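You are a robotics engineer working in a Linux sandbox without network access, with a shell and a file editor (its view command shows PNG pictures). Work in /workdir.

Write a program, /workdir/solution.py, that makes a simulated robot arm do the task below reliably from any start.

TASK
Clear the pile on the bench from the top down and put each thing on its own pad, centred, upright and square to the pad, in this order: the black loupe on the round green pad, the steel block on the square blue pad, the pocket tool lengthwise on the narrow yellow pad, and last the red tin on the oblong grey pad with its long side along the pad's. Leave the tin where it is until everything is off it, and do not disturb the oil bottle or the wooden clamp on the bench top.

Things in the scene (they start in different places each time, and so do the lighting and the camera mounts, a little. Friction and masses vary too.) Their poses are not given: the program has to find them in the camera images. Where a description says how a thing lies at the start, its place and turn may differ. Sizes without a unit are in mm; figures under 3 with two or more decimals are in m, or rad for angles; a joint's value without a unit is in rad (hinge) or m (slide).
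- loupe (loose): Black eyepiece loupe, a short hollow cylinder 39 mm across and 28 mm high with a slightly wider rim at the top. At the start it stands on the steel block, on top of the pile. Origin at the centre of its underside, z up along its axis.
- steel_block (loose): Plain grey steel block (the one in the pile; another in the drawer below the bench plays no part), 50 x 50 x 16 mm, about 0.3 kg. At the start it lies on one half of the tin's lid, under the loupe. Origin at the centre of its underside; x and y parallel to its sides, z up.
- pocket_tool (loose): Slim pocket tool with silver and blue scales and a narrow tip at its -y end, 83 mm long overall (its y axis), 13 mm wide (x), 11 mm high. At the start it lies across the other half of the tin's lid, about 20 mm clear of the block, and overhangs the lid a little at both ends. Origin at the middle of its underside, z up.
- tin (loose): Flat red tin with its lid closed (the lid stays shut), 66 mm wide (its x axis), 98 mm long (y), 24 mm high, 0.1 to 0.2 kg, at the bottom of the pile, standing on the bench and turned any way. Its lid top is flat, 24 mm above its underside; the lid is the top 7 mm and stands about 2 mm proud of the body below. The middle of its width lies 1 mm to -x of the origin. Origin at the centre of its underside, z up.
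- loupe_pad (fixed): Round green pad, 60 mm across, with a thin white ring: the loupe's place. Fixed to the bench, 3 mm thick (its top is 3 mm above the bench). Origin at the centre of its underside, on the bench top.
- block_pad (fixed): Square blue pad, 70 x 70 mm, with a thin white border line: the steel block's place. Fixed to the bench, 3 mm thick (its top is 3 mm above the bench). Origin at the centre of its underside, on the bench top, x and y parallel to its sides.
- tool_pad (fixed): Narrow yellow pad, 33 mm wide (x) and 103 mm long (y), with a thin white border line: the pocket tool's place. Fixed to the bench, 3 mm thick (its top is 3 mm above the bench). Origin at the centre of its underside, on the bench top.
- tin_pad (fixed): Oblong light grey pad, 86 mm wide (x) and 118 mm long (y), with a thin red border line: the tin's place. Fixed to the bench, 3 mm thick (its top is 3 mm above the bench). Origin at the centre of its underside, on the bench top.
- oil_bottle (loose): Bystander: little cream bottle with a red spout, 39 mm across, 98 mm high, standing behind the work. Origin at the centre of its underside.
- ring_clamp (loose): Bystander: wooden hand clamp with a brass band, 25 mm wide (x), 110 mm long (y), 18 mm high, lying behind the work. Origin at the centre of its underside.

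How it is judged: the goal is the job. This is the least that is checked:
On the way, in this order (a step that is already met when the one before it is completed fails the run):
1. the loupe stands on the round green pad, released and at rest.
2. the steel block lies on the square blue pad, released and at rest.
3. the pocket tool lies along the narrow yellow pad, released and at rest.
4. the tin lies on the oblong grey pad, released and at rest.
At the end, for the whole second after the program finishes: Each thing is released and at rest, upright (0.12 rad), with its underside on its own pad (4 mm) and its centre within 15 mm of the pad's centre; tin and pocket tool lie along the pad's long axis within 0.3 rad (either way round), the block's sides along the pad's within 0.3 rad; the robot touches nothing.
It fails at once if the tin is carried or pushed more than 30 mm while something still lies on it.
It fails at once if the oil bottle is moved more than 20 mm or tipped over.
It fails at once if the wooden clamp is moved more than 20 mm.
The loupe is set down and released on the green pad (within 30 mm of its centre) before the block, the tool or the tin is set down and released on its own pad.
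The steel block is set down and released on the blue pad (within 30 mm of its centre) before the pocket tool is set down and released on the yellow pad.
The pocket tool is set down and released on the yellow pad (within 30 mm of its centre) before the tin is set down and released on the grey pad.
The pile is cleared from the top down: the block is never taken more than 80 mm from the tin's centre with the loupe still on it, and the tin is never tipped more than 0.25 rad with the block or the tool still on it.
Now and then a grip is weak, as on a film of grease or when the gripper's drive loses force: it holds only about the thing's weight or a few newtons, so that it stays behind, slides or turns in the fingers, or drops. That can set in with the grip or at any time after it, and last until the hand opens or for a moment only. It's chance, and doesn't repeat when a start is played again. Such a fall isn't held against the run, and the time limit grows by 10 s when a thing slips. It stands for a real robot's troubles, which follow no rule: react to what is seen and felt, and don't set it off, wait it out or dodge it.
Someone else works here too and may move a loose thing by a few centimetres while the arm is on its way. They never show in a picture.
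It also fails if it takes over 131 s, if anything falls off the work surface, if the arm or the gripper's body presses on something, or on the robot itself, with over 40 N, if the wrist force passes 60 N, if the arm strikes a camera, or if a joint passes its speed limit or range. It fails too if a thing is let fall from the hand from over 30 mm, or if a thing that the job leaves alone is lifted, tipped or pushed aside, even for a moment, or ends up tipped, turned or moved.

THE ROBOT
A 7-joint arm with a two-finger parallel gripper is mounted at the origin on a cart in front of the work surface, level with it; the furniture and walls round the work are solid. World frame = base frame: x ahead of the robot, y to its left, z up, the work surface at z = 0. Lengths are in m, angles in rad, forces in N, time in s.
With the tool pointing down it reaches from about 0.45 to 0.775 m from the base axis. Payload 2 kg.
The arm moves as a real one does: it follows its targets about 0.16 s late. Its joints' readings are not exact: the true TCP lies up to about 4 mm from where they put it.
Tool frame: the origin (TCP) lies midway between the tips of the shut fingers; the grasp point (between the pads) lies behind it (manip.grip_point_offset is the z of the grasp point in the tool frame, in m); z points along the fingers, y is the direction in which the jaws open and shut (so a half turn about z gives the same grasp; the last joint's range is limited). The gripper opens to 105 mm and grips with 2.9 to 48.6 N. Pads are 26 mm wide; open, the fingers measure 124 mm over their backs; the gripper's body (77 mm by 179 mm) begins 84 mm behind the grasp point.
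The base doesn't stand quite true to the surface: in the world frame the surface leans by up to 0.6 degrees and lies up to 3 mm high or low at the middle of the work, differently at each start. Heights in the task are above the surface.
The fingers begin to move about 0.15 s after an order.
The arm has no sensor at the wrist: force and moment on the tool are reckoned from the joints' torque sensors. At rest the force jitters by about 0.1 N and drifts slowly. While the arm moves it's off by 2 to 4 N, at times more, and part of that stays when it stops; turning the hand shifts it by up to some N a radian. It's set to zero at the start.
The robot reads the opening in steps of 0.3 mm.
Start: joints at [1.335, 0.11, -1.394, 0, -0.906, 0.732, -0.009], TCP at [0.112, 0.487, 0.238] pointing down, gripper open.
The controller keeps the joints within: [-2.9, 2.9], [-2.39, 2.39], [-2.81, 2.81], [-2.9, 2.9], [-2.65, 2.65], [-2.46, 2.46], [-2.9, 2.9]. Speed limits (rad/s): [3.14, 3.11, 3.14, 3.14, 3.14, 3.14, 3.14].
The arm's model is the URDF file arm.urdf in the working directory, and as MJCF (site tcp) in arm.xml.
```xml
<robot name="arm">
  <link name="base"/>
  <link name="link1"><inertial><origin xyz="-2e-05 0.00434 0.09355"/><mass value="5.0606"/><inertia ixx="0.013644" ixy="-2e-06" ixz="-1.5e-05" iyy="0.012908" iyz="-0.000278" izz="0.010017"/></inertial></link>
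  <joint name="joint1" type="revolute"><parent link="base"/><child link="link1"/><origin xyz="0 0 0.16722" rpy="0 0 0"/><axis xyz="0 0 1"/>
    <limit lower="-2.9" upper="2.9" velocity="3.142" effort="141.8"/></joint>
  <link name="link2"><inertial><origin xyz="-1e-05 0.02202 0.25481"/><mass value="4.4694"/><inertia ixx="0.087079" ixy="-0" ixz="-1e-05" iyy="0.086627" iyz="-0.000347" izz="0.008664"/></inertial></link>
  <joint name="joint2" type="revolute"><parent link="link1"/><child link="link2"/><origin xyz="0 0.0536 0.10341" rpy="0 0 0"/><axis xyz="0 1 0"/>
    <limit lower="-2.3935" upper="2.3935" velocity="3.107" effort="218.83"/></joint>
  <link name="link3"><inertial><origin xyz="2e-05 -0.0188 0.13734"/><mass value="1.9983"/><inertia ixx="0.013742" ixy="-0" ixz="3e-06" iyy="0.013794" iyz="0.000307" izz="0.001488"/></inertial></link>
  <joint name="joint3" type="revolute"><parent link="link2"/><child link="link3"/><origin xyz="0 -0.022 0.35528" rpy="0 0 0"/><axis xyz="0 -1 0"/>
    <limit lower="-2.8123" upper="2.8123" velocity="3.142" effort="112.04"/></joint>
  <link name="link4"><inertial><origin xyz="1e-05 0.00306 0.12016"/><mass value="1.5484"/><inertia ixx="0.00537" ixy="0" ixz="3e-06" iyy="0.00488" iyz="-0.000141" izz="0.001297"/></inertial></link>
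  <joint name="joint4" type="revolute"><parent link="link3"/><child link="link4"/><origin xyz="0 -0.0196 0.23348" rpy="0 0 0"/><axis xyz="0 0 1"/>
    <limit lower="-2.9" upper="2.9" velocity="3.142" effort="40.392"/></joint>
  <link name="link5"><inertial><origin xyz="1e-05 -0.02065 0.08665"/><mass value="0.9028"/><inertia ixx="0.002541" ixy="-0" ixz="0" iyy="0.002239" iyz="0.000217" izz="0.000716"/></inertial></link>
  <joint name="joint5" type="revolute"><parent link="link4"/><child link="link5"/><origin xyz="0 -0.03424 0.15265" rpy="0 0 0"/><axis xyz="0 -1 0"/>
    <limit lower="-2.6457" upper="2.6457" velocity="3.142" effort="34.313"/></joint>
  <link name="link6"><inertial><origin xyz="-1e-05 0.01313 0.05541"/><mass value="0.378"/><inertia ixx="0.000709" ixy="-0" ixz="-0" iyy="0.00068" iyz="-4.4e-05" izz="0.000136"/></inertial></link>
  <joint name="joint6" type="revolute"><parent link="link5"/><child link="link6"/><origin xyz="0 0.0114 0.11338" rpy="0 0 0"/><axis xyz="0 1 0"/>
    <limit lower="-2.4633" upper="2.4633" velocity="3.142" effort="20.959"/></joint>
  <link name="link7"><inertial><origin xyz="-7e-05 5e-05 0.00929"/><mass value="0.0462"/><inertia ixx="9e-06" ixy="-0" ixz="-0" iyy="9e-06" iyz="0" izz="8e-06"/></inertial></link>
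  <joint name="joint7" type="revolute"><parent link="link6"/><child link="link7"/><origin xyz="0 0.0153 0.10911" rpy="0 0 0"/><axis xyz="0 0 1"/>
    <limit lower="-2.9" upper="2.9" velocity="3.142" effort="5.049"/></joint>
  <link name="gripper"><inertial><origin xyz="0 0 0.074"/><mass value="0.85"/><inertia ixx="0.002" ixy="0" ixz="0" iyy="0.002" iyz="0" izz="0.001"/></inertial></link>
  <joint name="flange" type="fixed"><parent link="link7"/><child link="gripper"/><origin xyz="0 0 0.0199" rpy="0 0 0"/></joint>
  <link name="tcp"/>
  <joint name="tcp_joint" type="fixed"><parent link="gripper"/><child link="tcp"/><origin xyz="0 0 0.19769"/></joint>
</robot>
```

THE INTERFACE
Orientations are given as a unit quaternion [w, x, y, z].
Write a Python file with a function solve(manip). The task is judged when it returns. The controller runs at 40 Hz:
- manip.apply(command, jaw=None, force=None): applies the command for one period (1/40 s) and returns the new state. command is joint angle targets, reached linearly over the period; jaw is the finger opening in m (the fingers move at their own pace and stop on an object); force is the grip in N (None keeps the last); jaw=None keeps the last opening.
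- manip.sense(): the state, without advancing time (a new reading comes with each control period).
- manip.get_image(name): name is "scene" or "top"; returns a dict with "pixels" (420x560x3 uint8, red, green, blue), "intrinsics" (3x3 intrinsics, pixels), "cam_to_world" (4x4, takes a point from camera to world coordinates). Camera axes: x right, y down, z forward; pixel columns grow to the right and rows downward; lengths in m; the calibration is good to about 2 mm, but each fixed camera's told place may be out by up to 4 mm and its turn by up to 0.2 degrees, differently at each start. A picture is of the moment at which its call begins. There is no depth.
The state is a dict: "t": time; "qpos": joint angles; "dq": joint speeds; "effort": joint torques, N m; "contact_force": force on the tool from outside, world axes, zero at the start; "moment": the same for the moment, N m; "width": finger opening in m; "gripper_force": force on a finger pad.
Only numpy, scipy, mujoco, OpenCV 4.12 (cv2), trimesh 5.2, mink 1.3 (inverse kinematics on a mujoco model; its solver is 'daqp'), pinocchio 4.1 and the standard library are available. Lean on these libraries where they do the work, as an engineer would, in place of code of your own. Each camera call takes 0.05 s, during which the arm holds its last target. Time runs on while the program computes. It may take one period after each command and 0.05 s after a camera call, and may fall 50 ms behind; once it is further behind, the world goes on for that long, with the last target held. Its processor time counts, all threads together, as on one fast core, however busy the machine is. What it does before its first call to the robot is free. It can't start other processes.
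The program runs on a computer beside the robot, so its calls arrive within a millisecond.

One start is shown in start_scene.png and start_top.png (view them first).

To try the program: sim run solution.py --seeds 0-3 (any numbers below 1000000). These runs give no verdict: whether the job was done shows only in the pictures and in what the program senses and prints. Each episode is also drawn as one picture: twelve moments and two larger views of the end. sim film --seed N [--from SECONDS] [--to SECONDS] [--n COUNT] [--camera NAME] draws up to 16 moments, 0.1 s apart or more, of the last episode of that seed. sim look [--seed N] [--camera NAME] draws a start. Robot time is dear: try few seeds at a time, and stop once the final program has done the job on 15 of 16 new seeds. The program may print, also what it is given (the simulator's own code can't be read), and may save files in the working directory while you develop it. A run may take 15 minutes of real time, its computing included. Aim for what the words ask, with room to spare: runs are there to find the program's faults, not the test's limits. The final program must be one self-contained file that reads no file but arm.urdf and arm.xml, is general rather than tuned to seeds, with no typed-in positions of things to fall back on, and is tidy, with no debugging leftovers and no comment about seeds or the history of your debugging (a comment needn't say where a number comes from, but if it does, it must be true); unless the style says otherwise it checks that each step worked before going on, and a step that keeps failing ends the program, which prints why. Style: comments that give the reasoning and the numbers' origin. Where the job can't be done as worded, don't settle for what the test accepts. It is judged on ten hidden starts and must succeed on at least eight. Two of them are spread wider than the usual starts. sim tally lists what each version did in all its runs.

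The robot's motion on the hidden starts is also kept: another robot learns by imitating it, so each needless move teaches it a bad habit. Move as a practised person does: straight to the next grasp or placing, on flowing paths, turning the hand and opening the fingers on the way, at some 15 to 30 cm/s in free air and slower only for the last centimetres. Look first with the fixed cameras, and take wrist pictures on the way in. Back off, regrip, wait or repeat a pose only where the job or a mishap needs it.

View /workdir/start_scene.png

View /workdir/start_top.png

```bash
cd /workdir; ls -la; cat arm.xml; sim --help; nproc; python -V
```

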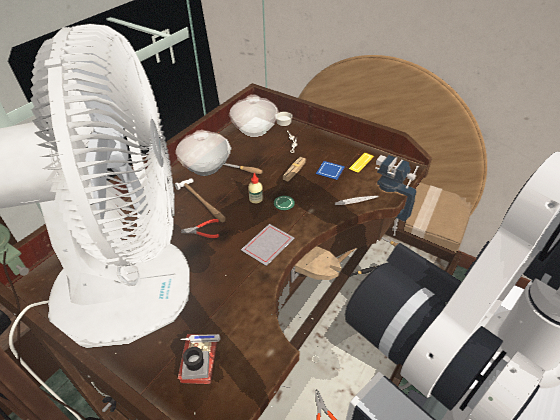

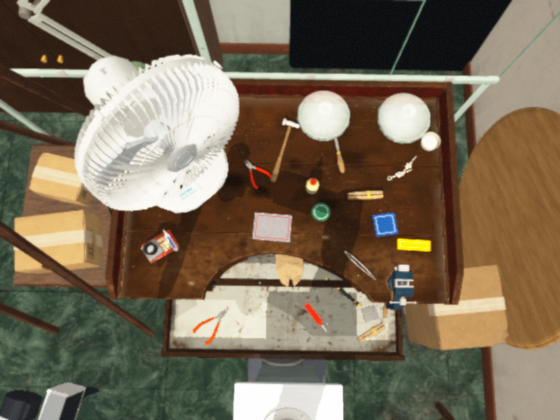

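```text
total 796
drwxr-xr-x  3 agent agent   4096 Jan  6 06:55 .
drwxr-xr-x 23 root  root    4096 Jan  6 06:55 ..
-rw-r--r--  1 agent agent   3462 Jan  1  1970 arm.urdf
-rw-r--r--  1 agent agent   2399 Jan  1  1970 arm.xml
drwxr-xr-x  2 agent agent   4096 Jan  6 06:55 pics
-rw-r--r--  1 agent agent 428549 Jan  1  1970 start_scene.png
-rw-r--r--  1 agent agent 361728 Jan  1  1970 start_top.png
<mujoco model="arm">
  <compiler angle="radian" eulerseq="XYZ"/>
  <worldbody>
    <body name="link1" pos="0 0 0.16722" euler="0 0 0">
      <joint name="joint1" axis="0 0 1" range="-2.9 2.9" armature="4.06"/>
      <inertial pos="-2e-05 0.00434 0.09355" mass="5.0606" fullinertia="0.013644 0.012908 0.010017 -2e-06 -1.5e-05 -0.000278"/>
      <body name="link2" pos="0 0.0536 0.10341" euler="0 0 0">
        <joint name="joint2" axis="0 1 0" range="-2.3935 2.3935" armature="6.89"/>
        <inertial pos="-1e-05 0.02202 0.25481" mass="4.4694" fullinertia="0.087079 0.086627 0.008664 -0 -1e-05 -0.000347"/>
        <body name="link3" pos="0 -0.022 0.35528" euler="0 0 0">
          <joint name="joint3" axis="0 -1 0" range="-2.8123 2.8123" armature="2.38"/>
          <inertial pos="2e-05 -0.0188 0.13734" mass="1.9983" fullinertia="0.013742 0.013794 0.001488 -0 3e-06 0.000307"/>
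          <body name="link4" pos="0 -0.0196 0.23348" euler="0 0 0">
            <joint name="joint4" axis="0 0 1" range="-2.9 2.9" armature="0.351"/>
            <inertial pos="1e-05 0.00306 0.12016" mass="1.5484" fullinertia="0.00537 0.00488 0.001297 0 3e-06 -0.000141"/>
            <body name="link5" pos="0 -0.03424 0.15265" euler="0 0 0">
              <joint name="joint5" axis="0 -1 0" range="-2.6457 2.6457" armature="0.252"/>
              <inertial pos="1e-05 -0.02065 0.08665" mass="0.9028" fullinertia="0.002541 0.002239 0.000716 -0 0 0.000217"/>
              <body name="link6" pos="0 0.0114 0.11338" euler="0 0 0">
                <joint name="joint6" axis="0 1 0" range="-2.4633 2.4633" armature="0.122"/>
                <inertial pos="-1e-05 0.01313 0.05541" mass="0.378" fullinertia="0.000709 0.00068 0.000136 -0 -0 -4.4e-05"/>
                <body name="link7" pos="0 0.0153 0.10911" euler="0 0 0">
                  <joint name="joint7" axis="0 0 1" range="-2.9 2.9" armature="0.00959"/>
                  <inertial pos="-7e-05 5e-05 0.00929" mass="0.0462" fullinertia="9e-06 9e-06 8e-06 -0 -0 0"/>
                  <body name="gripper" pos="0 0 0.0199" euler="0 0 0">
                    <inertial pos="0 0 0.074" mass="0.85" diaginertia="0.002 0.002 0.001"/>
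                    <site name="tcp" pos="0 0 0.19769"/>
                  </body>
                </body>
              </body>
            </body>
          </body>
        </body>
      </body>
    </body>
  </worldbody>
</mujoco>usage: sim [-h] {run,look,film,tally} ...

positional arguments:
  {run,look,film,tally}

options:
  -h, --help            show this help message and exit
4
Python 3.13.15
```

```bash
cd /workdir; for c in run look film tally; do sim $c --help; done; ls pics; sim look --seed 1; ls pics
```

```text
usage: sim run [-h] [--seeds SEEDS] [--film] program

positional arguments:
  program

options:
  -h, --help     show this help message and exit
  --seeds SEEDS
  --film
usage: sim look [-h] [--seed SEED] [--camera CAMERA]

options:
  -h, --help       show this help message and exit
  --seed SEED
  --camera CAMERA
usage: sim film [-h] [--seed SEED] [--from START] [--to STOP] [--n N]
                [--camera CAMERA]

options:
  -h, --help       show this help message and exit
  --seed SEED
  --from START
  --to STOP
  --n N
  --camera CAMERA
usage: sim tally [-h] [program]

positional arguments:
  program

options:
  -h, --help  show this help message and exit
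picture: /workdir/pics/look_1.png
look_1.png
```

```bash
cd /workdir; mkdir -p cap; cat > capture.py <<'E'
import numpy as np, os, pickle
def solve(manip):
    n=len(os.listdir('cap'))
    d={'s':manip.sense(),'gpo':manip.grip_point_offset}
    for c in('top','scene'):
        d[c]=[manip.get_image(c) for _ in range(3)]
    import hashlib
    h=hashlib.md5(d['top'][0]['cam_to_world'].tobytes()).hexdigest()[:6]
    pickle.dump(d,open(f'cap/{h}.pkl','wb'))
    print(h,d['s'],d['gpo'],[x for x in dir(manip) if x[0]!='_'])
    for c in('top','scene'): print(d[c][0]['intrinsics'],d[c][0]['cam_to_world'], d[c][0].keys())
E
time sim run capture.py --seeds 0-1; ls cap pics
```

View /workdir/pics/look_1.png

```text
seed 0: ran (1.6 s)
  peaks (forces smoothed over 0.04 s; joint_speed as a share of its limit): {'wrist_N': 0.02, 'joint_speed': 0.0}
  printed:
    e715f9 {'t': 0.0, 'qpos': array([ 1.33509740e+00,  1.10670056e-01, -1.39455187e+00,  7.70322967e-05,
           -9.06102559e-01,  7.31694275e-01, -8.89406306e-03]), 'dq': array([-1.60325448e-03, -5.89838461e-04, -1.25418885e-03,  3.84050734e-05,
            8.54718323e-04,  2.51032042e-03,  1.39943986e-04]), 'effort': array([-5.19895552e-02, -2.13343312e+01,  2.05482490e+01, -5.49226748e-01,
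            1.46308227e+00, -5.64098910e-03,  3.22776888e-02]), 'contact_force': array([0., 0., 0.]), 'moment': array([-0.00427346, -0.00276423, -0.00642796]), 'gripper_force': 0.0, 'width': 0.105118} -0.0115 ['Unreachable', 'apply', 'get_image', 'grip_point_offset', 'sense']
    [[439.18426042   0.         284.37793832]
     [  0.         439.18426042 216.51189879]
     [  0.           0.           1.        ]] [[ 0.00400849 -0.9829781   0.18367901  0.39582172]
     [-0.99998737 -0.00338348  0.00371599  0.02228962]
     [-0.00303127 -0.18369159 -0.98297925  1.35085367]
     [ 0.          0.          0.          1.        ]] dict_keys(['pixels', 'intrinsics', 'cam_to_world'])
    [[431.07405096   0.         276.77242205]
     [  0.         431.07405096 210.44195832]
     [  0.           0.           1.        ]] [[-0.82362833 -0.39105264  0.41074835  0.14992684]
     [-0.56672611  0.59483851 -0.57007778  0.63012732]
     [-0.02139851 -0.70231402 -0.71154559  0.84498567]
     [ 0.          0.          0.          1.        ]] dict_keys(['pixels', 'intrinsics', 'cam_to_world'])
seed 1: ran (1.6 s)
  peaks (forces smoothed over 0.04 s; joint_speed as a share of its limit): {'wrist_N': 0.01, 'joint_speed': 0.0}
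  printed:
    494648 {'t': 0.0, 'qpos': array([ 1.33510682e+00,  1.10660675e-01, -1.39455666e+00,  7.65904317e-05,
           -9.06105473e-01,  7.31707874e-01, -8.90179696e-03]), 'dq': array([-1.23519102e-03,  6.32860041e-05,  1.95246223e-03,  9.65245736e-04,
            1.01093229e-03,  1.72048229e-03,  7.63955429e-04]), 'effort': array([-2.14586383e-01, -3.05087580e+01,  2.05794233e+01, -5.30570780e-01,
            1.52198908e+00, -9.07329840e-03,  3.18318198e-02]), 'contact_force': array([0., 0., 0.]), 'moment': array([ 0.00634318, -0.0145129 ,  0.00429379]), 'gripper_force': 0.0, 'width': 0.105118} -0.0115 ['Unreachable', 'apply', 'get_image', 'grip_point_offset', 'sense']
    [[439.18426042   0.         284.37793832]
     [  0.         439.18426042 216.51189879]
     [  0.           0.           1.        ]] [[-0.01910622 -0.988301    0.15131451  0.40898308]
     [-0.99980123  0.01802351 -0.00852378  0.0190997 ]
     [ 0.00569684 -0.15144729 -0.98844892  1.34688532]
     [ 0.          0.          0.          1.        ]] dict_keys(['pixels', 'intrinsics', 'cam_to_world'])
    [[431.07405096   0.         276.77242205]
     [  0.         431.07405096 210.44195832]
     [  0.           0.           1.        ]] [[-0.79305392 -0.43579743  0.4256126   0.17208425]
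     [-0.60914228  0.56352337 -0.55802069  0.65308404]
     [ 0.00334134 -0.70179912 -0.71236706  0.84667342]
     [ 0.          0.          0.          1.        ]] dict_keys(['pixels', 'intrinsics', 'cam_to_world'])
2 run
cap:
494648.pkl
e715f9.pkl

pics:
look_1.png

real	0m6.125s
user	0m0.030s
sys	0m0.009s
```

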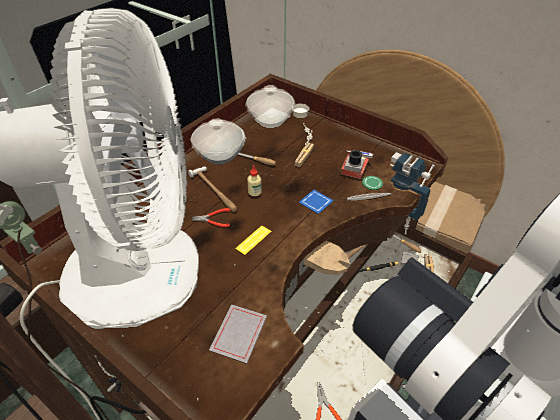

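```bash
cd /workdir; sim run capture.py --seeds 2-23 | grep -E "^seed|^    [0-9a-f]{6} " | cut -c1-14 | paste - - > map.txt; cat map.txt
cat > ld.py <<'E'
import pickle,re,numpy as np,cv2
M={0:'e715f9',1:'494648'}
for l in open('/workdir/map.txt'):
    M[int(re.search(r'seed (\d+)',l)[1])]=l.split()[-1]
def load(s): return pickle.load(open(f'/workdir/cap/{M[s]}.pkl','rb'))
def rect(im,z=0,x=(0.35,0.95),y=(-0.55,0.6),r=0.001):
    X,Y=np.meshgrid(np.arange(x[1],x[0],-r),np.arange(y[1],y[0],-r),indexing='ij')
    P=np.stack([X,Y,X*0+z],-1);T=im['cam_to_world'];c=(P-T[:3,3])@T[:3,:3];u=c@im['intrinsics'].T;u=(u[...,:2]/u[...,2:]).astype('f4')
    return cv2.remap(im['pixels'],u[...,0],u[...,1],cv2.INTER_CUBIC)
def save(n,a): cv2.imwrite(n,a[...,::-1])
E
python -c "
from ld import *
for k in (0,12):
  t=[rect(load(s)['top'][0],r=0.0018) for s in range(k,k+12)]
  save(f'm{k}.png',np.vstack([np.hstack(t[i:i+3]) for i in range(0,12,3)]))
"
```

View /workdir/m0.png

View /workdir/m12.png

```text
seed 2: ran (1	    9ebdc5 {'t
seed 3: ran (1	    3d072b {'t
seed 4: ran (1	    5771a9 {'t
seed 5: ran (1	    b36cde {'t
seed 6: ran (1	    fdf684 {'t
seed 7: ran (1	    581757 {'t
seed 8: ran (1	    45aeb3 {'t
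seed 9: ran (1	    18f60d {'t
seed 10: ran (	    8a1a50 {'t
seed 11: ran (	    d71b91 {'t
seed 12: ran (	    935757 {'t
seed 13: ran (	    b04c03 {'t
seed 14: ran (	    2fc144 {'t
seed 15: ran (	    0f50d5 {'t
seed 16: ran (	    fb6aa7 {'t
seed 17: ran (	    171d20 {'t
seed 18: ran (	    c754cf {'t
seed 19: ran (	    20497c {'t
seed 20: ran (	    daf70e {'t
seed 21: ran (	    187d79 {'t
seed 22: ran (	    48e896 {'t
seed 23: ran (	    793032 {'t
Traceback (most recent call last):
  File "<string>", line 4, in <module>
    t=[rect(load(s)['top'][0],r=0.0018) for s in range(k,k+12)]
            ~~~~^^^
  File "/workdir/ld.py", line 5, in load
    def load(s): return pickle.load(open(f'/workdir/cap/{M[s]}.pkl','rb'))
                                    ~~~~^^^^^^^^^^^^^^^^^^^^^^^^^^^^^^^^^
FileNotFoundError: [Errno 2] No such file or directory: "/workdir/cap/{'t.pkl"
```

```text
The path /workdir/m0.png does not exist. Please provide a valid path.
```

```text
The path /workdir/m12.png does not exist. Please provide a valid path.
```

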